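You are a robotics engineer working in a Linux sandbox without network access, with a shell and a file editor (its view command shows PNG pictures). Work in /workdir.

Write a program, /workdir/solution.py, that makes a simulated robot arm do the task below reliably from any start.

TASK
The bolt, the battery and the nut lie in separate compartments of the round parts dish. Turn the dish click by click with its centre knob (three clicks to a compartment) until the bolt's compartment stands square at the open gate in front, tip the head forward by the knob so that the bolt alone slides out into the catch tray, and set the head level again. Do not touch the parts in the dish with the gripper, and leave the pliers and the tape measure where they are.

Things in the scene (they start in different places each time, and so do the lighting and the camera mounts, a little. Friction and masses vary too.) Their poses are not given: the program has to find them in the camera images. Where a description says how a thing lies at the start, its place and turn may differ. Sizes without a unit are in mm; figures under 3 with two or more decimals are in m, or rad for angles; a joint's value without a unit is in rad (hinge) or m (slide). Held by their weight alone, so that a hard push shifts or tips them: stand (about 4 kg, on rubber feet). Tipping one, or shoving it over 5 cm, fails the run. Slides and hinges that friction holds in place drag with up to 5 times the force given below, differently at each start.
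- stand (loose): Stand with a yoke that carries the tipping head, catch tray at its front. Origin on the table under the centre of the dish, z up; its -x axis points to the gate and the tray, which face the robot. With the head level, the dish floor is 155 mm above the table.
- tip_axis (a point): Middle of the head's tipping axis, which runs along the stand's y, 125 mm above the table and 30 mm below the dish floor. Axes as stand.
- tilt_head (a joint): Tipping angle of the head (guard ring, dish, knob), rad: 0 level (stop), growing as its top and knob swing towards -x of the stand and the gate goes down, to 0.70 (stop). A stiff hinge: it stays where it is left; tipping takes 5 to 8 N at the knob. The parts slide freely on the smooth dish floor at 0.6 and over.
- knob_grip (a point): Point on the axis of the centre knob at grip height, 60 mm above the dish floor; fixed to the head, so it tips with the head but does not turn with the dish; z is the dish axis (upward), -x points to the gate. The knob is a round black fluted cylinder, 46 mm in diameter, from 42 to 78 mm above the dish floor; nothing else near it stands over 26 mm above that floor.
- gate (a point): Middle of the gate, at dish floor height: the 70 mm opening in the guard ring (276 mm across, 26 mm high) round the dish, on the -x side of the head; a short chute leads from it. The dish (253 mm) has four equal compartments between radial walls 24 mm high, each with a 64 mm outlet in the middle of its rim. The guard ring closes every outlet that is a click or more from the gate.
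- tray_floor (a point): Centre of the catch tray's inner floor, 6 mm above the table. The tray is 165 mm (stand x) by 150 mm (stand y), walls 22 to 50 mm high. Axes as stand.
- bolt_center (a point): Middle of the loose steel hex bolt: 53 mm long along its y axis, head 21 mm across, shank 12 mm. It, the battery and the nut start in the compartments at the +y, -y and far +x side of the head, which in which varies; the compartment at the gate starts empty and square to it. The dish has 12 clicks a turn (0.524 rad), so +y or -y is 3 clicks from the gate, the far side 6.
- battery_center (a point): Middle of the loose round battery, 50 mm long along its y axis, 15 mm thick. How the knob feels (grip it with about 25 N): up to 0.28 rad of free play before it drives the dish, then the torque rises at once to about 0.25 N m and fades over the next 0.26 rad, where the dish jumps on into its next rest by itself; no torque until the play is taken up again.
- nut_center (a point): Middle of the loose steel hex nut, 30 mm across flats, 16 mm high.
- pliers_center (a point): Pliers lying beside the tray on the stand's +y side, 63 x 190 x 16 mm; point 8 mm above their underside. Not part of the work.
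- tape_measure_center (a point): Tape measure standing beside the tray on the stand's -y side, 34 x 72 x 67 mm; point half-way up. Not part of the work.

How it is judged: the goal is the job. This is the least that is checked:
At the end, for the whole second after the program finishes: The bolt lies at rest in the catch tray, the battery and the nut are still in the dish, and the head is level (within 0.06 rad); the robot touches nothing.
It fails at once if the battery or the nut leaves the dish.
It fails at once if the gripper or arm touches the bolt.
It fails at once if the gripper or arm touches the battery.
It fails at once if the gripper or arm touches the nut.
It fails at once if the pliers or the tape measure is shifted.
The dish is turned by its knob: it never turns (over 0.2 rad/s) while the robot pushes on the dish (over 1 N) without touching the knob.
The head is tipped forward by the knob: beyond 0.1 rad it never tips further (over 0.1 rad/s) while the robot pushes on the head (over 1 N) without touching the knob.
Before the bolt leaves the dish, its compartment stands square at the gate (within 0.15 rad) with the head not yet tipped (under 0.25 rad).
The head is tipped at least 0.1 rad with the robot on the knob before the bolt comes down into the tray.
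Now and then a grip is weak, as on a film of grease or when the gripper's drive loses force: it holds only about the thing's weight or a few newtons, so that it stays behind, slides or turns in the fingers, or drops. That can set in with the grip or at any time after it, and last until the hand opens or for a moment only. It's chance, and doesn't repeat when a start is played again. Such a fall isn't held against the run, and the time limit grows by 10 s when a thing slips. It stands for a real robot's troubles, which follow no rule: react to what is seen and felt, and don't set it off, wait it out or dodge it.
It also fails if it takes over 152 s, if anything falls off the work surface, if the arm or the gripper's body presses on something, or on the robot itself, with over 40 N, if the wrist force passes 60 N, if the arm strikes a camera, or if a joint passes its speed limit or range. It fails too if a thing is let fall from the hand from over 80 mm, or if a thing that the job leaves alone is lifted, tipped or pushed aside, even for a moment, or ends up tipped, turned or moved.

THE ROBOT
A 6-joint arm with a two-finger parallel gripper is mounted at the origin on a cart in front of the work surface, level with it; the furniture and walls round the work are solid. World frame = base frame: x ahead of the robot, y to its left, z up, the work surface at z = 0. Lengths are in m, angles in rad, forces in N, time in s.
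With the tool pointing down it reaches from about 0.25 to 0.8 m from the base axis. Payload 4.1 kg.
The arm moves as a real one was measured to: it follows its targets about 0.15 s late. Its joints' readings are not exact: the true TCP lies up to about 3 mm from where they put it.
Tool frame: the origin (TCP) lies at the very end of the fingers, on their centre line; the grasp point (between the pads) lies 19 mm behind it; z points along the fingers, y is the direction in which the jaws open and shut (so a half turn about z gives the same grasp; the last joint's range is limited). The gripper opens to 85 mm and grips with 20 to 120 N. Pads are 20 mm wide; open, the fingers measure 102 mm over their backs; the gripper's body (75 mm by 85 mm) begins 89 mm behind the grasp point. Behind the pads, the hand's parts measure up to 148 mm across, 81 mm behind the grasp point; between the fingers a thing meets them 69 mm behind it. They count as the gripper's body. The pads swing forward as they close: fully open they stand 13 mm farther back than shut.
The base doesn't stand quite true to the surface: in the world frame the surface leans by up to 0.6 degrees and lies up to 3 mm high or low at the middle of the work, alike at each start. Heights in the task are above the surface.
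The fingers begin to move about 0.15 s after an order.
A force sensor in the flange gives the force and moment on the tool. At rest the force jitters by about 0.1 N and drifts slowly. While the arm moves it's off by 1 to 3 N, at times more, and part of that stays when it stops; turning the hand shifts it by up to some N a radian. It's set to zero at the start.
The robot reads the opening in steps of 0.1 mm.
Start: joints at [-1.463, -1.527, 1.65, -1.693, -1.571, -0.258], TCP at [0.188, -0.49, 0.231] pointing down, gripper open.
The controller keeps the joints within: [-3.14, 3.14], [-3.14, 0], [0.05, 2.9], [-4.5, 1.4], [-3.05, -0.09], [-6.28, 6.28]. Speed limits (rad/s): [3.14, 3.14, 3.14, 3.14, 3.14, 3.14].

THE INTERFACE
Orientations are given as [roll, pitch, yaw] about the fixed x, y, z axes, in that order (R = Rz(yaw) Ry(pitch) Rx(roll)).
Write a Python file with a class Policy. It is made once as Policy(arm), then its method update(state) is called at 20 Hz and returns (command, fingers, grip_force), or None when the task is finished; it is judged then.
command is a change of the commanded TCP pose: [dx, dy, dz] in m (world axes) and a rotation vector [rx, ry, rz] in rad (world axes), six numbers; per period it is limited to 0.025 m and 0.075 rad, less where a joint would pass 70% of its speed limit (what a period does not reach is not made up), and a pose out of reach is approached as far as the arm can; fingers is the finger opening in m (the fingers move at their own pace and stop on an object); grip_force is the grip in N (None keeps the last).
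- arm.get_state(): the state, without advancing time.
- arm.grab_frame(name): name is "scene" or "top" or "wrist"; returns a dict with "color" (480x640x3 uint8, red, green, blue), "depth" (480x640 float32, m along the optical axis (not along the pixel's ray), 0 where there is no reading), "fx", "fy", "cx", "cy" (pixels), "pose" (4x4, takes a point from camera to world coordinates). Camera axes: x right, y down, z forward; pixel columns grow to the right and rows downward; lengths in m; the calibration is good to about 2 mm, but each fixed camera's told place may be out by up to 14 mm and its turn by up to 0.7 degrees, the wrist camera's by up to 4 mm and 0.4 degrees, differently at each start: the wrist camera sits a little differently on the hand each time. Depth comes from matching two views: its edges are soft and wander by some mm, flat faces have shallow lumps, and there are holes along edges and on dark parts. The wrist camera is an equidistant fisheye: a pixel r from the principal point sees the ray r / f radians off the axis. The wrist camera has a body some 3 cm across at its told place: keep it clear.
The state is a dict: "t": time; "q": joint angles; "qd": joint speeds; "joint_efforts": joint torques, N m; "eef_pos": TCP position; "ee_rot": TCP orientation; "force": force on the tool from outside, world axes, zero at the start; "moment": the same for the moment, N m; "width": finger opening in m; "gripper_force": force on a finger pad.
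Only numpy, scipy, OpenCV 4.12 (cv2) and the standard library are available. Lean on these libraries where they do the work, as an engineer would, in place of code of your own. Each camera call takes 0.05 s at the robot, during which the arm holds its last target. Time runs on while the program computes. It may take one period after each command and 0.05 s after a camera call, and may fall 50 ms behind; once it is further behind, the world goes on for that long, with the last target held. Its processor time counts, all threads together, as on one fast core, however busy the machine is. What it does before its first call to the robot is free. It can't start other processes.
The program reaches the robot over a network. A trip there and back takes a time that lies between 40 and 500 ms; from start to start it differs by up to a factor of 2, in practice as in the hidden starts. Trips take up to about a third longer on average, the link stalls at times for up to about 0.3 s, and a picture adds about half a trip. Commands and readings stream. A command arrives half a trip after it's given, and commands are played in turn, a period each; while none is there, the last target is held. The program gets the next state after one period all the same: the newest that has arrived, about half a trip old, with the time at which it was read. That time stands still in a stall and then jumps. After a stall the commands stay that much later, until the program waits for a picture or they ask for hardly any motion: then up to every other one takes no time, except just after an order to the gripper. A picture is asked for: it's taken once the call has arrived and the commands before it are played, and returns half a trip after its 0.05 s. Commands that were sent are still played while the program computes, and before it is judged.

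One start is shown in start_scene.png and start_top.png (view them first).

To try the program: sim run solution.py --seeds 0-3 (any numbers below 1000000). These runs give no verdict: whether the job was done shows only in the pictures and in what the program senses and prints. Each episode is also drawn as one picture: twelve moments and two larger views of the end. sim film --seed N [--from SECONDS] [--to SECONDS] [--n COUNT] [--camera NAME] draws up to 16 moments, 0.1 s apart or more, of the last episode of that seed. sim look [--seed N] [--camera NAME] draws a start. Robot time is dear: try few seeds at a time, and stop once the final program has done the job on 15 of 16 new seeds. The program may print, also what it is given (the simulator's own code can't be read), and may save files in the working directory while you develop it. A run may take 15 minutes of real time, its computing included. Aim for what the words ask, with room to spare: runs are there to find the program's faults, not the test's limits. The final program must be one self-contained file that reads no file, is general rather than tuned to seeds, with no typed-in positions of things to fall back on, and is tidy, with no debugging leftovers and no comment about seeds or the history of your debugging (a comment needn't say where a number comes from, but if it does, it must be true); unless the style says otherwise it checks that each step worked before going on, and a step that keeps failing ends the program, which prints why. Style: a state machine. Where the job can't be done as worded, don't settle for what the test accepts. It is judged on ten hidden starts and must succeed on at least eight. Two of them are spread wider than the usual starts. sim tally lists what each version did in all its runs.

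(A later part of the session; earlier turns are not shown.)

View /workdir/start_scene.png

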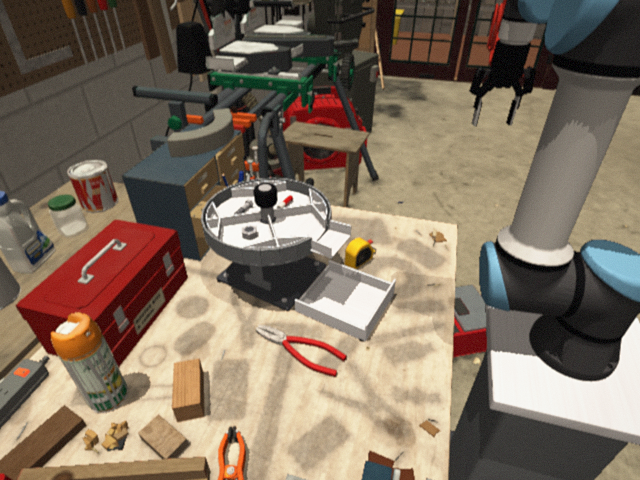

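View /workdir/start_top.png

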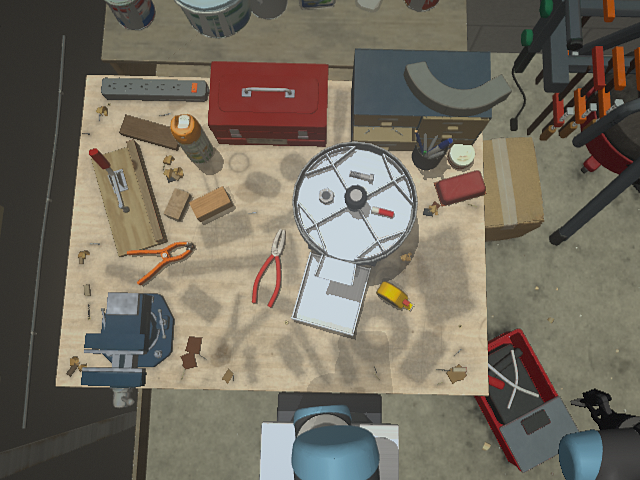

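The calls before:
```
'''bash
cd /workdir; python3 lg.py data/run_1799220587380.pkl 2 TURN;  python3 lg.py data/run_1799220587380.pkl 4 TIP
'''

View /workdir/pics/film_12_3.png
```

```text
16.27 TURN cmd 0.000 -1.571 act -0.000 -1.571 w 85.0 g 0.0 F [ 0.00  0.00  0.00] M [ 0.00  0.00  0.00] e [-0.04  0.00  0.34] give [ 0.00  0.00  0.00]
16.37 TURN cmd 0.000 -1.571 act -0.000 -1.571 w 85.0 g 0.0 F [-0.09 -0.06 -0.27] M [-0.01  0.01  0.01] e [-0.01 -0.00  0.09] give [ 0.00  0.00  0.00]
16.47 TURN cmd 0.000 -1.571 act -0.000 -1.571 w 85.0 g 0.0 F [-0.14  0.00 -0.11] M [ 0.00  0.00  0.01] e [-0.02  0.01  0.02] give [ 0.00  0.00  0.00]
16.57 TURN cmd 0.000 -1.571 act -0.000 -1.571 w 85.0 g 0.0 F [ 0.07  0.01 -0.12] M [-0.00 -0.00 -0.00] e [-0.01  0.00 -0.00] give [ 0.00  0.00  0.00]
16.67 TURN cmd 0.000 -1.571 act -0.000 -1.571 w 85.0 g 0.0 F [ 0.01 -0.08 -0.06] M [-0.01  0.01  0.01] e [-0.02  0.00 -0.01] give [ 0.00  0.00  0.00]
16.77 TURN cmd 0.000 -1.571 act -0.000 -1.571 w 85.0 g 0.0 F [-0.06 -0.10 -0.18] M [-0.00  0.00  0.00] e [-0.01 -0.00  0.01] give [ 0.00  0.00  0.00]
16.87 TURN cmd 0.000 -1.571 act -0.000 -1.571 w 85.0 g 0.0 F [-0.10 -0.17 -0.40] M [-0.01  0.00 -0.00] e [-0.01 -0.00  0.00] give [ 0.00  0.00  0.00]
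16.97 TURN cmd 0.000 -1.571 act 0.000 -1.571 w 81.5 g 0.0 F [-0.03 -0.33 -0.51] M [-0.01 -0.01 -0.00] e [-0.01  0.01  0.02] give [ 0.00  0.00  0.00]
17.07 TURN cmd 0.000 -1.571 act -0.000 -1.571 w 66.5 g 0.0 F [-0.13 -0.06 -0.47] M [-0.00 -0.00 -0.01] e [-0.01  0.01 -0.01] give [ 0.00  0.00  0.00]
17.17 TURN cmd 0.000 -1.571 act -0.000 -1.571 w 51.6 g 0.0 F [ 0.01 -0.16 -0.41] M [-0.00 -0.01  0.00] e [-0.02  0.01 -0.00] give [ 0.00  0.00  0.00]
17.27 TURN cmd 0.000 -1.571 act 0.001 -1.571 w 44.5 g 26.3 F [ 0.71 -0.03  2.12] M [ 0.05 -0.12 -0.00] e [ 0.17 -0.00  0.30] give [ 0.00  0.00  0.00]
17.37 TURN cmd 0.000 -1.571 act 0.001 -1.571 w 44.5 g 26.3 F [ 0.59  0.00  2.42] M [ 0.06 -0.11  0.01] e [ 0.17  0.00  0.32] give [ 0.00  0.00  0.00]
17.47 TURN cmd 0.000 -1.571 act 0.001 -1.571 w 44.5 g 26.3 F [ 0.54  0.14  2.48] M [ 0.06 -0.12  0.00] e [ 0.18 -0.00  0.32] give [ 0.00  0.00  0.00]
17.57 TURN cmd 0.000 -1.571 act 0.001 -1.571 w 44.5 g 26.3 F [ 0.80  0.16  2.38] M [ 0.06 -0.12  0.00] e [ 0.17 -0.01  0.33] give [ 0.00  0.00  0.00]
17.67 TURN cmd 0.000 -1.571 act 0.001 -1.571 w 44.5 g 26.3 F [ 0.82 -0.04  2.35] M [ 0.05 -0.11  0.00] e [ 0.17 -0.01  0.33] give [ 0.00  0.00  0.00]
17.77 TURN cmd 0.000 -1.571 act 0.001 -1.571 w 44.5 g 26.3 F [ 0.82  0.20  2.47] M [ 0.05 -0.11 -0.01] e [ 0.17 -0.01  0.32] give [ 0.00  0.00  0.00]
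17.87 TURN cmd 0.000 -1.563 act 0.001 -1.571 w 44.5 g 26.3 F [ 0.60 -0.06  2.40] M [ 0.05 -0.12  0.01] e [ 0.17 -0.02  0.30] give [ 0.00  0.00  0.00]
17.97 TURN cmd 0.000 -1.546 act 0.001 -1.571 w 44.5 g 26.3 F [ 0.77 -0.06  2.57] M [ 0.06 -0.12  0.01] e [ 0.17 -0.03  0.31] give [ 0.00  0.00  0.00]
18.07 TURN cmd 0.000 -1.518 act 0.001 -1.571 w 44.5 g 26.3 F [ 0.68 -0.25  2.75] M [ 0.06 -0.11  0.01] e [ 0.17 -0.02  0.32] give [ 0.00  0.00  0.00]
18.16 TURN cmd 0.000 -1.481 act 0.001 -1.571 w 44.5 g 26.3 F [ 0.57 -0.01  2.68] M [ 0.06 -0.12  0.01] e [ 0.18 -0.02  0.32] give [ 0.00  0.00  0.00]
18.27 TURN cmd 0.000 -1.434 act 0.001 -1.571 w 44.5 g 26.3 F [ 0.71  0.08  2.53] M [ 0.06 -0.11  0.00] e [ 0.17 -0.00  0.31] give [ 0.00  0.00  0.00]
18.37 TURN cmd 0.000 -1.384 act 0.001 -1.571 w 44.5 g 26.3 F [ 0.65  0.13  2.58] M [ 0.06 -0.11  0.01] e [ 0.17 -0.01  0.31] give [ 0.00  0.00  0.00]
18.47 TURN cmd 0.000 -1.334 act 0.001 -1.569 w 44.5 g 26.3 F [ 0.60  0.06  2.37] M [ 0.06 -0.11 -0.01] e [ 0.17 -0.01  0.30] give [ 0.00  0.00  0.00]
18.57 TURN cmd 0.000 -1.284 act 0.001 -1.561 w 44.5 g 26.3 F [ 1.00  0.13  2.58] M [ 0.06 -0.13 -0.00] e [ 0.18 -0.02  0.33] give [ 0.00  0.00  0.00]
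18.67 TURN cmd 0.000 -1.234 act 0.001 -1.544 w 44.5 g 26.3 F [ 0.56  0.63  2.24] M [ 0.06 -0.14 -0.01] e [ 0.18 -0.02  0.32] give [ 0.00  0.00  0.00]
18.77 TURN cmd 0.000 -1.184 act 0.001 -1.518 w 44.5 g 26.3 F [ 0.51  0.50  2.29] M [ 0.07 -0.16 -0.01] e [ 0.18 -0.01  0.32] give [ 0.00  0.00  0.00]
18.87 TURN cmd 0.000 -1.134 act 0.001 -1.482 w 44.5 g 26.3 F [ 0.49  0.28  2.43] M [ 0.07 -0.19 -0.00] e [ 0.19  0.00  0.33] give [ 0.00  0.00  0.00]
18.96 TURN cmd 0.000 -1.084 act 0.001 -1.441 w 44.5 g 26.4 F [ 1.15  0.26  2.35] M [-0.00 -0.22 -0.20] e [ 0.20 -0.02  0.32] give [ 0.00  0.00  0.00]
19.07 TURN cmd 0.000 -1.037 act 0.001 -1.389 w 44.5 g 26.4 F [ 1.37  0.16  2.06] M [ 0.06 -0.23 -0.38] e [ 0.20 -0.05  0.32] give [ 0.00  0.00  0.00]
19.17 TURN cmd 0.000 -1.000 act 0.001 -1.339 w 44.5 g 26.4 F [ 1.33  0.04  1.79] M [ 0.08 -0.27 -0.30] e [ 0.22 -0.03  0.32] give [ 0.00  0.00  0.00]
19.27 TURN cmd 0.000 -0.972 act 0.001 -1.290 w 44.5 g 26.4 F [ 0.62  0.43  2.79] M [ 0.08 -0.31 -0.23] e [ 0.22 -0.03  0.33] give [ 0.00  0.00  0.00]
19.36 TURN cmd 0.000 -0.955 act 0.001 -1.244 w 44.5 g 26.4 F [ 0.85 -0.11  2.17] M [ 0.10 -0.34 -0.16] e [ 0.24 -0.03  0.34] give [ 0.00  0.00  0.00]
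19.47 TURN cmd 0.000 -0.947 act 0.001 -1.190 w 44.5 g 26.4 F [ 1.40  0.74  1.68] M [ 0.10 -0.39 -0.09] e [ 0.24 -0.00  0.33] give [ 0.00  0.00  0.00]
19.56 TURN cmd 0.000 -0.940 act 0.001 -1.144 w 44.5 g 26.4 F [ 2.03  0.86  1.85] M [ 0.12 -0.43 -0.03] e [ 0.25  0.01  0.32] give [ 0.00  0.00  0.00]
19.67 TURN cmd 0.000 -0.922 act 0.001 -1.090 w 44.5 g 26.3 F [ 1.60  1.09  1.98] M [ 0.14 -0.49  0.01] e [ 0.27  0.01  0.34] give [ 0.00  0.00  0.00]
19.77 TURN cmd 0.000 -0.895 act 0.001 -1.045 w 44.5 g 26.3 F [ 1.83 -0.00  2.27] M [ 0.02 -0.48  0.00] e [ 0.28  0.01  0.35] give [ 0.00  0.00  0.00]
19.87 TURN cmd 0.000 -0.857 act 0.001 -1.007 w 44.5 g 26.3 F [ 1.91  0.96  1.88] M [ 0.12 -0.56 -0.02] e [ 0.28  0.02  0.32] give [ 0.00  0.00  0.00]
19.97 TURN cmd 0.000 -0.810 act 0.001 -0.979 w 44.5 g 26.3 F [ 1.05  1.14  2.03] M [ 0.13 -0.57 -0.01] e [ 0.28  0.04  0.32] give [ 0.00  0.00  0.00]
20.07 TURN cmd 0.000 -0.760 act 0.001 -0.960 w 44.5 g 26.3 F [ 1.42  1.17  1.44] M [ 0.13 -0.59 -0.01] e [ 0.30  0.03  0.34] give [ 0.00  0.00  0.00]
20.16 TURN cmd 0.000 -0.710 act 0.001 -0.950 w 44.5 g 26.3 F [ 1.44  0.78  1.39] M [ 0.15 -0.59 -0.01] e [ 0.30  0.02  0.34] give [ 0.00  0.00  0.00]
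20.27 TURN cmd 0.000 -0.660 act 0.001 -0.939 w 44.5 g 26.3 F [ 1.22  0.57  1.50] M [ 0.15 -0.60 -0.01] e [ 0.30  0.05  0.33] give [ 0.00  0.00  0.00]
20.36 TURN cmd 0.000 -0.611 act 0.001 -0.923 w 44.5 g 26.3 F [ 1.31  1.25  1.47] M [ 0.14 -0.60 -0.12] e [ 0.31  0.03  0.33] give [ 0.00  0.00  0.00]
20.46 TURN cmd 0.000 -0.561 act 0.001 -0.897 w 44.5 g 26.3 F [ 2.01  0.84  1.16] M [ 0.13 -0.58 -0.39] e [ 0.30  0.00  0.34] give [ 0.00  0.00  0.00]
20.56 TURN cmd 0.000 -0.513 act 0.001 -0.862 w 44.5 g 26.3 F [ 2.03  1.28  1.76] M [ 0.17 -0.63 -0.39] e [ 0.31 -0.00  0.34] give [ 0.00  0.00  0.00]
20.67 TURN cmd 0.000 -0.476 act 0.001 -0.814 w 44.5 g 26.3 F [ 1.36  0.75  1.72] M [ 0.20 -0.66 -0.30] e [ 0.31  0.02  0.33] give [ 0.00  0.00  0.00]
20.77 TURN cmd 0.000 -0.449 act 0.001 -0.765 w 44.5 g 26.3 F [ 0.90  1.06  0.93] M [ 0.22 -0.68 -0.23] e [ 0.32  0.02  0.34] give [ 0.00  0.00  0.00]
20.86 TURN cmd 0.000 -0.431 act 0.001 -0.720 w 44.5 g 26.3 F [ 1.89  0.95  1.50] M [ 0.25 -0.71 -0.17] e [ 0.34  0.06  0.34] give [ 0.00  0.00  0.00]
20.97 TURN cmd 0.000 -0.424 act 0.001 -0.666 w 44.5 g 26.3 F [ 1.97  1.75  1.33] M [ 0.28 -0.74 -0.09] e [ 0.34  0.07  0.35] give [ 0.00  0.00  0.00]
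21.07 TURN cmd 0.000 -0.416 act 0.001 -0.616 w 44.5 g 26.3 F [ 1.60  1.32  1.01] M [ 0.30 -0.77 -0.03] e [ 0.34  0.10  0.33] give [ 0.00  0.00  0.00]
21.17 TURN cmd 0.000 -0.399 act 0.001 -0.566 w 44.5 g 26.3 F [ 2.10  1.44  1.65] M [ 0.34 -0.81 -0.00] e [ 0.35  0.10  0.34] give [ 0.00  0.00  0.00]
21.27 TURN cmd 0.000 -0.371 act 0.001 -0.521 w 44.5 g 26.3 F [ 1.76  1.58  0.94] M [ 0.20 -0.80 -0.00] e [ 0.37  0.12  0.35] give [ 0.00  0.00  0.00]
21.37 TURN cmd 0.000 -0.334 act 0.001 -0.483 w 44.5 g 26.3 F [ 2.01  1.83  1.18] M [ 0.35 -0.85 -0.01] e [ 0.37  0.11  0.35] give [ 0.00  0.00  0.00]
21.47 TURN cmd 0.000 -0.286 act 0.001 -0.455 w 44.5 g 26.3 F [ 1.87  2.20  1.40] M [ 0.37 -0.85 -0.02] e [ 0.37  0.12  0.33] give [ 0.00  0.00  0.00]
21.56 TURN cmd 0.000 -0.237 act 0.001 -0.438 w 44.5 g 26.3 F [ 1.70  2.00  1.51] M [ 0.38 -0.86 -0.02] e [ 0.37  0.13  0.34] give [ 0.00  0.00  0.00]
21.67 TURN cmd 0.000 -0.187 act 0.001 -0.426 w 44.5 g 26.3 F [ 1.80  1.97  1.44] M [ 0.39 -0.86 -0.01] e [ 0.38  0.13  0.34] give [ 0.00  0.00  0.00]
21.77 TURN cmd 0.000 -0.137 act 0.001 -0.415 w 44.5 g 26.3 F [ 1.99  1.79  1.77] M [ 0.39 -0.87 -0.01] e [ 0.38  0.13  0.34] give [ 0.00  0.00  0.00]
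21.87 TURN cmd 0.000 -0.087 act 0.001 -0.397 w 44.5 g 26.3 F [ 2.07  1.57  1.37] M [ 0.38 -0.87 -0.16] e [ 0.38  0.13  0.32] give [ 0.00  0.00  0.00]
21.97 TURN cmd 0.000 -0.037 act 0.001 -0.371 w 44.5 g 26.3 F [ 1.88  2.17  1.44] M [ 0.37 -0.86 -0.41] e [ 0.37  0.09  0.34] give [ 0.00  0.00  0.00]
22.07 TURN cmd 0.000 0.010 act 0.001 -0.335 w 44.5 g 26.3 F [ 2.08  2.33  0.91] M [ 0.42 -0.87 -0.38] e [ 0.38  0.10  0.34] give [ 0.00  0.00  0.00]
22.17 TURN cmd 0.000 0.048 act 0.001 -0.290 w 44.5 g 26.3 F [ 1.73  1.61  0.83] M [ 0.46 -0.87 -0.30] e [ 0.38  0.12  0.34] give [ 0.00  0.00  0.00]
22.27 TURN cmd 0.000 0.075 act 0.001 -0.242 w 44.5 g 26.3 F [ 1.49  2.53  1.63] M [ 0.50 -0.89 -0.23] e [ 0.38  0.16  0.33] give [ 0.00  0.00  0.00]
22.36 TURN cmd 0.000 0.093 act 0.001 -0.196 w 44.5 g 26.3 F [ 0.98  2.64  1.71] M [ 0.53 -0.89 -0.17] e [ 0.38  0.17  0.35] give [ 0.00  0.00  0.00]
22.47 TURN cmd 0.000 0.100 act 0.001 -0.142 w 44.5 g 26.3 F [ 1.26  2.26  1.89] M [ 0.56 -0.89 -0.11] e [ 0.37  0.19  0.32] give [ 0.00  0.00  0.00]
22.57 TURN cmd 0.000 0.107 act 0.001 -0.092 w 44.5 g 26.3 F [ 1.49  2.45  1.81] M [ 0.60 -0.90 -0.03] e [ 0.39  0.22  0.33] give [ 0.00  0.00  0.00]
22.67 TURN cmd 0.000 0.125 act 0.001 -0.043 w 44.5 g 26.3 F [ 1.66  2.36  2.08] M [ 0.65 -0.90  0.00] e [ 0.40  0.23  0.34] give [ 0.00  0.00  0.00]
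22.77 TURN cmd 0.000 0.152 act 0.001 0.003 w 44.5 g 26.3 F [ 2.05  2.28  1.05] M [ 0.49 -0.91 -0.01] e [ 0.39  0.25  0.34] give [ 0.00  0.00  0.00]
22.86 TURN cmd 0.000 0.190 act 0.001 0.038 w 44.5 g 26.3 F [ 1.98  2.34  0.97] M [ 0.67 -0.90 -0.01] e [ 0.40  0.25  0.33] give [ 0.00  0.00  0.00]
22.97 TURN cmd 0.000 0.237 act 0.001 0.069 w 44.5 g 26.3 F [ 1.97  2.29  1.73] M [ 0.68 -0.91 -0.01] e [ 0.39  0.26  0.34] give [ 0.00  0.00  0.00]
23.06 TURN cmd 0.000 0.287 act 0.001 0.086 w 44.5 g 26.3 F [ 1.85  2.66  1.35] M [ 0.69 -0.91 -0.01] e [ 0.39  0.26  0.35] give [ 0.00  0.00  0.00]
23.17 TURN cmd 0.000 0.337 act 0.001 0.098 w 44.5 g 26.3 F [ 1.63  2.64  1.30] M [ 0.70 -0.89 -0.01] e [ 0.40  0.27  0.35] give [ 0.00  0.00  0.00]
23.27 TURN cmd 0.000 0.387 act 0.001 0.109 w 44.5 g 26.3 F [ 1.70  2.62  1.43] M [ 0.71 -0.90 -0.01] e [ 0.40  0.26  0.33] give [ 0.00  0.00  0.00]
23.36 TURN cmd 0.000 0.437 act 0.001 0.124 w 44.5 g 26.3 F [ 1.96  2.11  1.57] M [ 0.67 -0.89 -0.13] e [ 0.39  0.26  0.34] give [ 0.00  0.00  0.00]
23.47 TURN cmd 0.000 0.486 act 0.001 0.153 w 44.5 g 26.3 F [ 1.43  2.75  0.99] M [ 0.67 -0.88 -0.40] e [ 0.38  0.24  0.33] give [ 0.00  0.00  0.00]
23.57 TURN cmd 0.000 0.534 act 0.001 0.189 w 44.5 g 26.3 F [ 1.68  2.81  1.26] M [ 0.72 -0.86 -0.38] e [ 0.39  0.24  0.33] give [ 0.00  0.00  0.00]
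23.66 TURN cmd 0.000 0.571 act 0.001 0.230 w 44.5 g 26.3 F [ 1.65  2.68  1.88] M [ 0.76 -0.85 -0.29] e [ 0.38  0.27  0.35] give [ 0.00  0.00  0.00]
23.76 TURN cmd 0.000 0.599 act 0.001 0.278 w 44.5 g 26.3 F [ 1.46  2.80  1.57] M [ 0.80 -0.84 -0.24] e [ 0.38  0.30  0.33] give [ 0.00  0.00  0.00]
23.87 TURN cmd 0.000 0.616 act 0.001 0.332 w 44.5 g 26.3 F [ 1.41  3.16  1.90] M [ 0.84 -0.80 -0.16] e [ 0.36  0.31  0.34] give [ 0.00  0.00  0.00]
23.97 TURN cmd 0.000 0.624 act 0.001 0.382 w 44.5 g 26.3 F [ 1.13  2.79  1.78] M [ 0.86 -0.77 -0.09] e [ 0.36  0.33  0.33] give [ 0.00  0.00  0.00]
24.07 TURN cmd 0.000 0.631 act 0.001 0.431 w 44.5 g 26.3 F [ 1.27  3.22  1.38] M [ 0.90 -0.74 -0.02] e [ 0.36  0.33  0.33] give [ 0.00  0.00  0.00]
24.16 TURN cmd 0.000 0.649 act 0.001 0.477 w 44.5 g 26.3 F [ 0.52  2.41  1.38] M [ 0.92 -0.72  0.01] e [ 0.35  0.37  0.34] give [ 0.00  0.00  0.00]
24.27 TURN cmd 0.000 0.676 act 0.001 0.527 w 44.5 g 26.3 F [ 0.81  2.80  1.52] M [ 0.77 -0.73 -0.00] e [ 0.34  0.36  0.33] give [ 0.00  0.00  0.00]
24.37 TURN cmd 0.000 0.713 act 0.001 0.564 w 44.5 g 26.4 F [ 0.68  2.77  1.92] M [ 0.93 -0.70  0.01] e [ 0.34  0.37  0.33] give [ 0.00  0.00  0.00]
24.47 TURN cmd 0.000 0.761 act 0.001 0.593 w 44.5 g 26.4 F [ 0.46  2.43  2.18] M [ 0.94 -0.68 -0.00] e [ 0.34  0.38  0.34] give [ 0.00  0.00  0.00]
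24.57 TURN cmd 0.000 0.811 act 0.001 0.611 w 44.5 g 26.4 F [ 0.40  2.97  2.02] M [ 0.95 -0.66 -0.01] e [ 0.34  0.38  0.34] give [ 0.00  0.00  0.00]
24.67 TURN cmd 0.000 0.860 act 0.001 0.621 w 44.5 g 26.4 F [ 0.84  2.62  1.92] M [ 0.95 -0.66 -0.00] e [ 0.34  0.38  0.34] give [ 0.00  0.00  0.00]
24.77 TURN cmd 0.000 0.910 act 0.001 0.632 w 44.5 g 26.3 F [ 0.57  2.58  1.75] M [ 0.95 -0.64 -0.00] e [ 0.33  0.41  0.33] give [ 0.00  0.00  0.00]
24.87 TURN cmd 0.000 0.960 act 0.001 0.650 w 44.5 g 26.4 F [ 0.46  2.99  1.86] M [ 0.94 -0.64 -0.15] e [ 0.33  0.38  0.32] give [ 0.00  0.00  0.00]
24.96 TURN cmd 0.000 1.010 act 0.001 0.674 w 44.5 g 26.3 F [ 0.15  2.70  2.31] M [ 0.92 -0.64 -0.38] e [ 0.32  0.36  0.32] give [ 0.00  0.00  0.00]
25.07 TURN cmd 0.000 1.057 act 0.001 0.713 w 44.5 g 26.4 F [ 0.51  3.08  2.24] M [ 0.98 -0.60 -0.37] e [ 0.32  0.37  0.32] give [ 0.00  0.00  0.00]
25.16 TURN cmd 0.000 1.095 act 0.001 0.754 w 44.5 g 26.4 F [ 0.12  2.91  1.65] M [ 1.00 -0.56 -0.30] e [ 0.31  0.38  0.33] give [ 0.00  0.00  0.00]
25.27 TURN cmd 0.000 1.122 act 0.001 0.806 w 44.5 g 26.4 F [ 0.35  2.82  1.89] M [ 1.02 -0.49 -0.22] e [ 0.31  0.40  0.34] give [ 0.00  0.00  0.00]
25.36 TURN cmd 0.000 1.140 act 0.001 0.851 w 44.5 g 26.4 F [ 0.40  2.65  2.30] M [ 1.03 -0.46 -0.16] e [ 0.29  0.42  0.33] give [ 0.00  0.00  0.00]
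25.46 TURN cmd 0.000 1.147 act 0.001 0.901 w 44.5 g 26.4 F [-0.29  3.10  2.42] M [ 1.05 -0.42 -0.09] e [ 0.28  0.43  0.31] give [ 0.00  0.00  0.00]
25.57 TURN cmd 0.000 1.155 act 0.001 0.955 w 44.5 g 26.4 F [-0.28  3.21  2.47] M [ 1.06 -0.37 -0.01] e [ 0.27  0.45  0.33] give [ 0.00  0.00  0.00]
25.67 TURN cmd 0.000 1.172 act 0.001 1.005 w 44.5 g 26.4 F [-0.32  2.34  2.57] M [ 1.07 -0.33  0.01] e [ 0.25  0.45  0.32] give [ 0.00  0.00  0.00]
25.77 TURN cmd 0.000 1.200 act 0.001 1.050 w 44.5 g 26.4 F [-0.34  2.52  2.51] M [ 0.93 -0.34  0.02] e [ 0.24  0.44  0.32] give [ 0.00  0.00  0.00]
25.87 TURN cmd 0.000 1.237 act 0.001 1.088 w 44.5 g 26.4 F [-0.67  2.11  2.57] M [ 1.05 -0.29  0.00] e [ 0.25  0.44  0.33] give [ 0.00  0.00  0.00]
25.97 TURN cmd 0.000 1.284 act 0.001 1.116 w 44.5 g 26.4 F [-0.17  2.69  1.78] M [ 1.05 -0.26  0.01] e [ 0.24  0.46  0.34] give [ 0.00  0.00  0.00]
26.06 TURN cmd 0.000 1.334 act 0.001 1.134 w 44.5 g 26.4 F [-0.73  2.47  1.69] M [ 1.04 -0.24  0.02] e [ 0.23  0.46  0.33] give [ 0.00  0.00  0.00]
26.16 TURN cmd 0.000 1.384 act 0.001 1.144 w 44.5 g 26.4 F [-0.52  2.89  2.41] M [ 1.04 -0.24  0.01] e [ 0.23  0.43  0.34] give [ 0.00  0.00  0.00]
26.27 TURN cmd 0.000 1.434 act 0.001 1.156 w 44.5 g 26.4 F [-0.98  2.98  2.52] M [ 1.05 -0.23  0.01] e [ 0.21  0.47  0.32] give [ 0.00  0.00  0.00]
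26.37 TURN cmd 0.000 1.484 act 0.001 1.174 w 44.5 g 26.4 F [-0.79  2.47  2.29] M [ 1.04 -0.23 -0.15] e [ 0.22  0.45  0.34] give [ 0.00  0.00  0.00]
26.47 TURN cmd 0.000 1.534 act 0.001 1.200 w 44.5 g 26.4 F [-0.74  2.93  2.61] M [ 1.03 -0.20 -0.39] e [ 0.22  0.42  0.33] give [ 0.00  0.00  0.00]
26.56 TURN cmd 0.000 1.581 act 0.001 1.233 w 44.5 g 26.4 F [-1.50  2.58  2.67] M [ 1.05 -0.17 -0.37] e [ 0.21  0.40  0.31] give [ 0.00  0.00  0.00]
26.67 TURN cmd 0.000 1.618 act 0.001 1.281 w 44.5 g 26.4 F [-1.00  2.39  2.71] M [ 1.05 -0.12 -0.28] e [ 0.18  0.42  0.31] give [ 0.00  0.00  0.00]
26.77 TURN cmd 0.000 1.646 act 0.001 1.329 w 44.5 g 26.4 F [-1.18  2.43  2.54] M [ 1.05 -0.06 -0.21] e [ 0.17  0.44  0.31] give [ 0.00  0.00  0.00]
26.87 TURN cmd 0.000 1.663 act 0.001 1.379 w 44.5 g 26.4 F [-1.40  2.36  2.79] M [ 1.04 -0.02 -0.14] e [ 0.17  0.45  0.31] give [ 0.00  0.00  0.00]
26.97 TURN cmd 0.000 1.671 act 0.001 1.429 w 44.5 g 26.4 F [-1.63  2.66  2.56] M [ 1.04  0.03 -0.08] e [ 0.16  0.45  0.32] give [ 0.00  0.00  0.00]
27.07 TURN cmd 0.000 1.671 act 0.001 1.479 w 44.5 g 26.4 F [-1.68  1.77  2.56] M [ 1.03  0.06 -0.01] e [ 0.15  0.44  0.32] give [ 0.00  0.00  0.00]
27.17 TURN cmd 0.000 1.671 act 0.001 1.528 w 44.5 g 26.4 F [-1.99  1.95  2.71] M [ 1.01  0.10  0.02] e [ 0.14  0.46  0.32] give [ 0.00  0.00  0.00]
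27.27 TURN cmd 0.000 1.671 act 0.001 1.574 w 44.5 g 26.4 F [-2.43  1.88  2.82] M [ 0.89  0.10  0.02] e [ 0.13  0.45  0.32] give [ 0.00  0.00  0.00]
27.37 TURN cmd 0.000 1.664 act 0.001 1.611 w 44.5 g 26.4 F [-1.73  1.99  3.23] M [ 0.98  0.14  0.02] e [ 0.13  0.43  0.32] give [ 0.00  0.00  0.00]
27.46 TURN cmd 0.000 1.649 act 0.001 1.638 w 44.5 g 26.4 F [-2.00  2.17  2.28] M [ 0.97  0.16  0.01] e [ 0.12  0.44  0.31] give [ 0.00  0.00  0.00]
27.56 TURN cmd 0.000 1.624 act 0.001 1.657 w 44.5 g 26.4 F [-2.07  2.33  2.18] M [ 0.98  0.17  0.01] e [ 0.12  0.44  0.31] give [ 0.00  0.00  0.00]
27.66 TURN cmd 0.000 1.604 act 0.001 1.667 w 44.5 g 26.4 F [-2.22  1.66  2.83] M [ 0.97  0.18  0.01] e [ 0.11  0.43  0.30] give [ 0.00  0.00  0.00]
27.77 TURN cmd 0.000 1.593 act 0.001 1.670 w 44.5 g 26.4 F [-2.03  1.70  2.43] M [ 0.96  0.17  0.01] e [ 0.11  0.44  0.30] give [ 0.00  0.00  0.00]
34.48 TIP cmd -0.000 1.571 act -0.001 1.571 w 85.0 g 0.0 F [ 0.00  0.00  0.00] M [ 0.00  0.00  0.00] e [-0.04  0.01  0.34] give [ 0.00  0.00  0.00]
34.67 TIP cmd -0.000 1.571 act -0.000 1.571 w 85.0 g 0.0 F [-0.17 -0.30  0.06] M [ 0.01  0.01  0.00] e [-0.02  0.00  0.01] give [ 0.00  0.00  0.00]
34.88 TIP cmd -0.000 1.571 act -0.000 1.571 w 85.0 g 0.0 F [-0.13 -0.10 -0.07] M [-0.00  0.00  0.02] e [-0.02  0.00  0.00] give [ 0.00  0.00  0.00]
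35.08 TIP cmd -0.000 1.571 act -0.000 1.571 w 85.0 g 0.0 F [-0.01 -0.10  0.01] M [-0.01 -0.01 -0.01] e [-0.02 -0.00 -0.01] give [ 0.00  0.00  0.00]
35.28 TIP cmd -0.000 1.571 act -0.000 1.571 w 66.5 g 0.0 F [ 0.01 -0.17 -0.29] M [-0.01 -0.01  0.01] e [-0.01 -0.00 -0.01] give [ 0.00  0.00  0.00]
35.48 TIP cmd -0.000 1.571 act 0.001 1.571 w 43.8 g 41.3 F [-0.38 -0.07  4.35] M [ 0.08  0.19  0.01] e [ 0.17 -0.03  0.46] give [ 0.00  0.00  0.00]
35.67 TIP cmd -0.000 1.571 act 0.001 1.571 w 43.8 g 41.3 F [-0.46  0.34  4.34] M [ 0.07  0.16  0.01] e [ 0.16 -0.02  0.46] give [ 0.00  0.00  0.00]
35.88 TIP cmd -0.000 1.571 act 0.001 1.571 w 43.8 g 41.3 F [-0.25  0.19  4.32] M [ 0.07  0.16  0.01] e [ 0.17 -0.02  0.44] give [ 0.00  0.00  0.00]
36.08 TIP cmd 0.002 1.571 act 0.001 1.571 w 43.8 g 41.3 F [-0.17 -0.21  4.26] M [ 0.08  0.16  0.00] e [ 0.32 -0.02  0.45] give [ 0.00  0.00  0.00]
36.27 TIP cmd 0.015 1.571 act 0.001 1.571 w 43.8 g 41.3 F [-0.09  0.05  4.51] M [ 0.07  0.15  0.01] e [ 1.31 -0.02  0.44] give [ 0.00  0.00  0.00]
36.48 TIP cmd 0.041 1.571 act 0.001 1.571 w 43.8 g 41.3 F [-0.43  0.10  4.39] M [ 0.08  0.16  0.00] e [ 3.15 -0.02  0.49] give [ 0.00  0.00  0.00]
36.67 TIP cmd 0.071 1.571 act 0.001 1.571 w 43.8 g 41.4 F [-0.10  0.10  4.70] M [ 0.11  0.15 -0.01] e [ 5.34  0.00  0.63] give [ 0.00  0.00  0.00]
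36.88 TIP cmd 0.100 1.571 act 0.009 1.571 w 43.8 g 41.5 F [ 3.21 -0.13  3.97] M [ 0.14 -0.23 -0.00] e [ 7.10  0.01  0.71] give [ 0.00  0.00  0.00]
37.08 TIP cmd 0.130 1.571 act 0.027 1.571 w 43.8 g 41.5 F [ 3.12  0.49  4.14] M [ 0.16 -0.09 -0.01] e [ 7.90  0.01  0.75] give [ 0.00  0.00  0.00]
37.28 TIP cmd 0.160 1.571 act 0.055 1.571 w 43.8 g 41.5 F [ 3.02  0.34  3.49] M [ 0.16  0.01 -0.00] e [ 8.01  0.02  0.76] give [ 0.00  0.00  0.00]
37.48 TIP cmd 0.190 1.571 act 0.085 1.571 w 43.8 g 41.5 F [ 3.28  0.26  3.46] M [ 0.18  0.15 -0.01] e [ 7.99  0.03  0.73] give [ 0.00  0.00  0.00]
37.67 TIP cmd 0.220 1.571 act 0.113 1.571 w 43.8 g 41.5 F [ 2.65  0.33  3.25] M [ 0.20  0.31 -0.01] e [ 8.05  0.04  0.73] give [ 0.00  0.00  0.00]
37.88 TIP cmd 0.250 1.571 act 0.144 1.571 w 43.8 g 41.5 F [ 2.05  0.89  3.11] M [ 0.23  0.49  0.00] e [ 7.94  0.03  0.70] give [ 0.00  0.00  0.00]
38.08 TIP cmd 0.280 1.571 act 0.174 1.571 w 43.8 g 41.5 F [ 1.96  0.49  3.39] M [ 0.25  0.65 -0.01] e [ 7.90  0.04  0.67] give [ 0.00  0.00  0.00]
38.28 TIP cmd 0.310 1.571 act 0.204 1.571 w 43.8 g 41.5 F [ 1.30  0.21  3.72] M [ 0.27  0.83 -0.01] e [ 7.88  0.08  0.65] give [ 0.00  0.00  0.00]
38.48 TIP cmd 0.340 1.571 act 0.234 1.571 w 43.8 g 41.5 F [ 1.15  0.84  3.86] M [ 0.30  1.01 -0.01] e [ 7.85  0.09  0.64] give [ 0.00  0.00  0.00]
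38.68 TIP cmd 0.370 1.571 act 0.264 1.571 w 43.8 g 41.5 F [ 0.59  0.92  3.97] M [ 0.33  1.19 -0.01] e [ 7.80  0.10  0.61] give [ 0.00  0.00  0.00]
38.88 TIP cmd 0.400 1.571 act 0.293 1.571 w 43.8 g 41.5 F [-0.28  0.76  4.56] M [ 0.35  1.41 -0.01] e [ 7.78  0.10  0.61] give [ 0.00  0.00  0.00]
39.08 TIP cmd 0.429 1.571 act 0.322 1.571 w 43.8 g 41.6 F [ 0.55  1.32  5.15] M [ 0.40  1.52 -0.01] e [ 7.82  0.11  0.59] give [ 0.00  0.00  0.00]
39.27 TIP cmd 0.459 1.571 act 0.352 1.571 w 43.8 g 41.6 F [-0.47  1.78  4.78] M [ 0.43  1.76 -0.01] e [ 7.82  0.13  0.58] give [ 0.00  0.00  0.00]
39.48 TIP cmd 0.489 1.571 act 0.383 1.571 w 43.8 g 41.6 F [ 1.52  1.51  2.20] M [ 0.43  0.85 -0.01] e [ 7.94  0.14  0.58] give [ 0.00  0.00  0.00]
39.68 TIP cmd 0.519 1.571 act 0.414 1.571 w 43.8 g 41.6 F [ 2.92  1.32  1.86] M [ 0.42  0.49 -0.00] e [ 8.04  0.15  0.59] give [ 0.00  0.00  0.00]
39.88 TIP cmd 0.549 1.571 act 0.443 1.571 w 43.8 g 41.7 F [ 1.85  1.40  1.95] M [ 0.47  0.71 -0.00] e [ 8.02  0.16  0.58] give [ 0.00  0.00  0.00]
40.08 TIP cmd 0.579 1.571 act 0.472 1.571 w 43.8 g 41.8 F [ 1.71  1.59  1.85] M [ 0.49  0.90 -0.01] e [ 8.08  0.16  0.58] give [ 0.00  0.00  0.00]
40.28 TIP cmd 0.609 1.571 act 0.503 1.571 w 43.8 g 41.8 F [ 1.31  1.81  3.22] M [ 0.54  1.13 -0.00] e [ 7.94  0.18  0.55] give [ 0.00  0.00  0.00]
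40.48 TIP cmd 0.634 1.571 act 0.533 1.571 w 43.8 g 41.9 F [ 0.99  1.40  3.40] M [ 0.56  1.34 -0.01] e [ 7.60  0.18  0.51] give [ 0.00  0.00  0.00]
40.68 TIP cmd 0.648 1.571 act 0.563 1.571 w 43.8 g 42.0 F [ 0.23  1.76  4.84] M [ 0.61  1.57  0.00] e [ 6.38  0.20  0.39] give [ 0.00  0.00  0.00]
40.88 TIP cmd 0.650 1.571 act 0.591 1.571 w 43.8 g 42.1 F [ 0.39  2.17  5.69] M [ 0.65  1.78 -0.01] e [ 4.40  0.21  0.22] give [ 0.00  0.00  0.00]
41.08 TIP cmd 0.650 1.571 act 0.621 1.571 w 43.8 g 42.1 F [-0.57  2.32  6.10] M [ 0.67  1.94 -0.00] e [ 2.18  0.21  0.13] give [ 0.00  0.00  0.00]
41.28 TIP cmd 0.650 1.571 act 0.641 1.571 w 43.8 g 42.1 F [-0.23  1.87  6.03] M [ 0.67  2.00  0.00] e [ 0.71  0.22  0.12] give [ 0.00  0.00  0.00]
41.48 TIP cmd 0.650 1.571 act 0.649 1.571 w 43.8 g 42.1 F [-0.10  1.88  5.80] M [ 0.65  1.89 -0.00] e [ 0.15  0.22  0.14] give [ 0.00  0.00  0.00]
41.68 TIP cmd 0.650 1.571 act 0.650 1.571 w 43.8 g 42.1 F [-0.26  2.19  6.06] M [ 0.65  1.94 -0.01] e [ 0.10  0.22  0.16] give [ 0.00  0.00  0.00]
41.88 TIP cmd 0.650 1.571 act 0.650 1.571 w 43.8 g 42.1 F [-0.31  2.07  5.82] M [ 0.65  1.95 -0.01] e [ 0.07  0.22  0.15] give [ 0.00  0.00  0.00]
42.08 TIP cmd 0.650 1.571 act 0.650 1.571 w 43.8 g 42.1 F [-0.48  2.07  5.93] M [ 0.64  1.96 -0.01] e [ 0.10  0.22  0.15] give [ 0.00  0.00  0.00]
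42.28 TIP cmd 0.650 1.571 act 0.650 1.571 w 43.8 g 42.1 F [-0.38  2.23  5.79] M [ 0.64  1.96 -0.01] e [ 0.08  0.23  0.15] give [ 0.00  0.00  0.00]
44.12 TIP cmd 0.643 1.571 act 0.650 1.571 w 43.8 g 42.1 F [-0.41  2.04  5.78] M [ 0.65  1.95  0.00] e [-0.47  0.23  0.15] give [ 0.00  0.00  0.00]
44.32 TIP cmd 0.623 1.571 act 0.650 1.571 w 43.8 g 42.1 F [-0.37  2.12  6.00] M [ 0.65  1.96 -0.01] e [-1.89  0.22  0.18] give [ 0.00  0.00  0.00]
44.52 TIP cmd 0.594 1.571 act 0.650 1.571 w 43.8 g 42.1 F [-0.50  2.21  5.94] M [ 0.64  1.95 -0.01] e [-4.01  0.22  0.27] give [ 0.00  0.00  0.00]
44.72 TIP cmd 0.564 1.571 act 0.647 1.571 w 43.8 g 42.2 F [-2.65  2.52  7.10] M [ 0.71  2.31 -0.00] e [-6.09  0.25  0.36] give [ 0.00  0.00  0.00]
44.92 TIP cmd 0.534 1.571 act 0.633 1.571 w 43.8 g 42.1 F [-8.80  2.29 10.97] M [ 0.71  3.10  0.00] e [-7.65  0.24  0.37] give [ 0.00  0.00  0.00]
45.12 TIP cmd 0.504 1.571 act 0.608 1.571 w 43.8 g 42.1 F [-9.28  2.05 10.20] M [ 0.70  3.03  0.01] e [-7.96  0.24  0.41] give [ 0.00  0.00  0.00]
45.32 TIP cmd 0.474 1.571 act 0.579 1.571 w 43.8 g 42.0 F [-8.52  2.04  9.52] M [ 0.68  2.89  0.00] e [-7.96  0.24  0.42] give [ 0.00  0.00  0.00]
45.52 TIP cmd 0.445 1.571 act 0.549 1.571 w 43.8 g 41.9 F [-8.50  2.34  8.84] M [ 0.65  2.71  0.01] e [-7.91  0.20  0.45] give [ 0.00  0.00  0.00]
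45.72 TIP cmd 0.415 1.571 act 0.520 1.571 w 43.8 g 41.8 F [-7.92  1.52  7.46] M [ 0.59  2.45  0.01] e [-8.01  0.22  0.41] give [ 0.00  0.00  0.00]
45.92 TIP cmd 0.385 1.571 act 0.491 1.571 w 43.8 g 41.7 F [-7.78  1.65  6.12] M [ 0.56  2.25  0.02] e [-7.97  0.21  0.44] give [ 0.00  0.00  0.00]
46.12 TIP cmd 0.355 1.571 act 0.461 1.571 w 43.8 g 41.6 F [-7.72  1.61  5.50] M [ 0.53  2.05  0.01] e [-7.93  0.20  0.46] give [ 0.00  0.00  0.00]
46.31 TIP cmd 0.325 1.571 act 0.432 1.571 w 43.8 g 41.6 F [-6.79  1.58  4.64] M [ 0.49  1.86  0.01] e [-8.01  0.19  0.47] give [ 0.00  0.00  0.00]
46.52 TIP cmd 0.295 1.571 act 0.401 1.571 w 43.8 g 41.5 F [-6.73  0.99  4.02] M [ 0.45  1.66  0.01] e [-7.88  0.19  0.48] give [ 0.00  0.00  0.00]
46.72 TIP cmd 0.265 1.571 act 0.371 1.571 w 43.8 g 41.5 F [-5.87  1.27  3.96] M [ 0.43  1.47  0.01] e [-7.85  0.16  0.49] give [ 0.00  0.00  0.00]
46.92 TIP cmd 0.235 1.571 act 0.342 1.571 w 43.8 g 41.4 F [-5.34  1.32  3.15] M [ 0.41  1.28  0.01] e [-7.79  0.15  0.53] give [ 0.00  0.00  0.00]
47.11 TIP cmd 0.205 1.571 act 0.313 1.571 w 43.8 g 41.4 F [-5.27  0.99  2.34] M [ 0.38  1.08  0.02] e [-7.86  0.15  0.55] give [ 0.00  0.00  0.00]
47.31 TIP cmd 0.176 1.571 act 0.283 1.571 w 43.8 g 41.4 F [-5.32  0.66  2.60] M [ 0.35  0.91  0.01] e [-7.83  0.13  0.56] give [ 0.00  0.00  0.00]
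47.52 TIP cmd 0.146 1.571 act 0.252 1.571 w 43.8 g 41.3 F [-4.16  0.91  2.04] M [ 0.33  0.73  0.01] e [-7.70  0.13  0.57] give [ 0.00  0.00  0.00]
47.72 TIP cmd 0.116 1.571 act 0.222 1.571 w 43.8 g 41.3 F [-3.25  1.15  2.36] M [ 0.30  0.54  0.00] e [-7.67  0.11  0.59] give [ 0.00  0.00  0.00]
47.91 TIP cmd 0.086 1.571 act 0.194 1.571 w 43.8 g 41.3 F [-3.15  0.92  1.79] M [ 0.29  0.37  0.00] e [-7.73  0.10  0.62] give [ 0.00  0.00  0.00]
48.11 TIP cmd 0.056 1.571 act 0.164 1.571 w 43.8 g 41.3 F [-3.68  0.51  1.88] M [ 0.26  0.20  0.01] e [-7.69  0.09  0.65] give [ 0.00  0.00  0.00]
48.32 TIP cmd 0.027 1.571 act 0.133 1.571 w 43.8 g 41.3 F [-2.90  0.81  1.65] M [ 0.25  0.03  0.02] e [-7.50  0.08  0.68] give [ 0.00  0.00  0.00]
48.52 TIP cmd 0.007 1.571 act 0.103 1.571 w 43.8 g 41.3 F [-2.81  0.78  1.50] M [ 0.22 -0.14  0.01] e [-6.73  0.08  0.62] give [ 0.00  0.00  0.00]
48.71 TIP cmd 0.000 1.571 act 0.075 1.571 w 43.8 g 41.3 F [-2.81  0.51  1.69] M [ 0.21 -0.30  0.02] e [-5.16  0.06  0.50] give [ 0.00  0.00  0.00]
```

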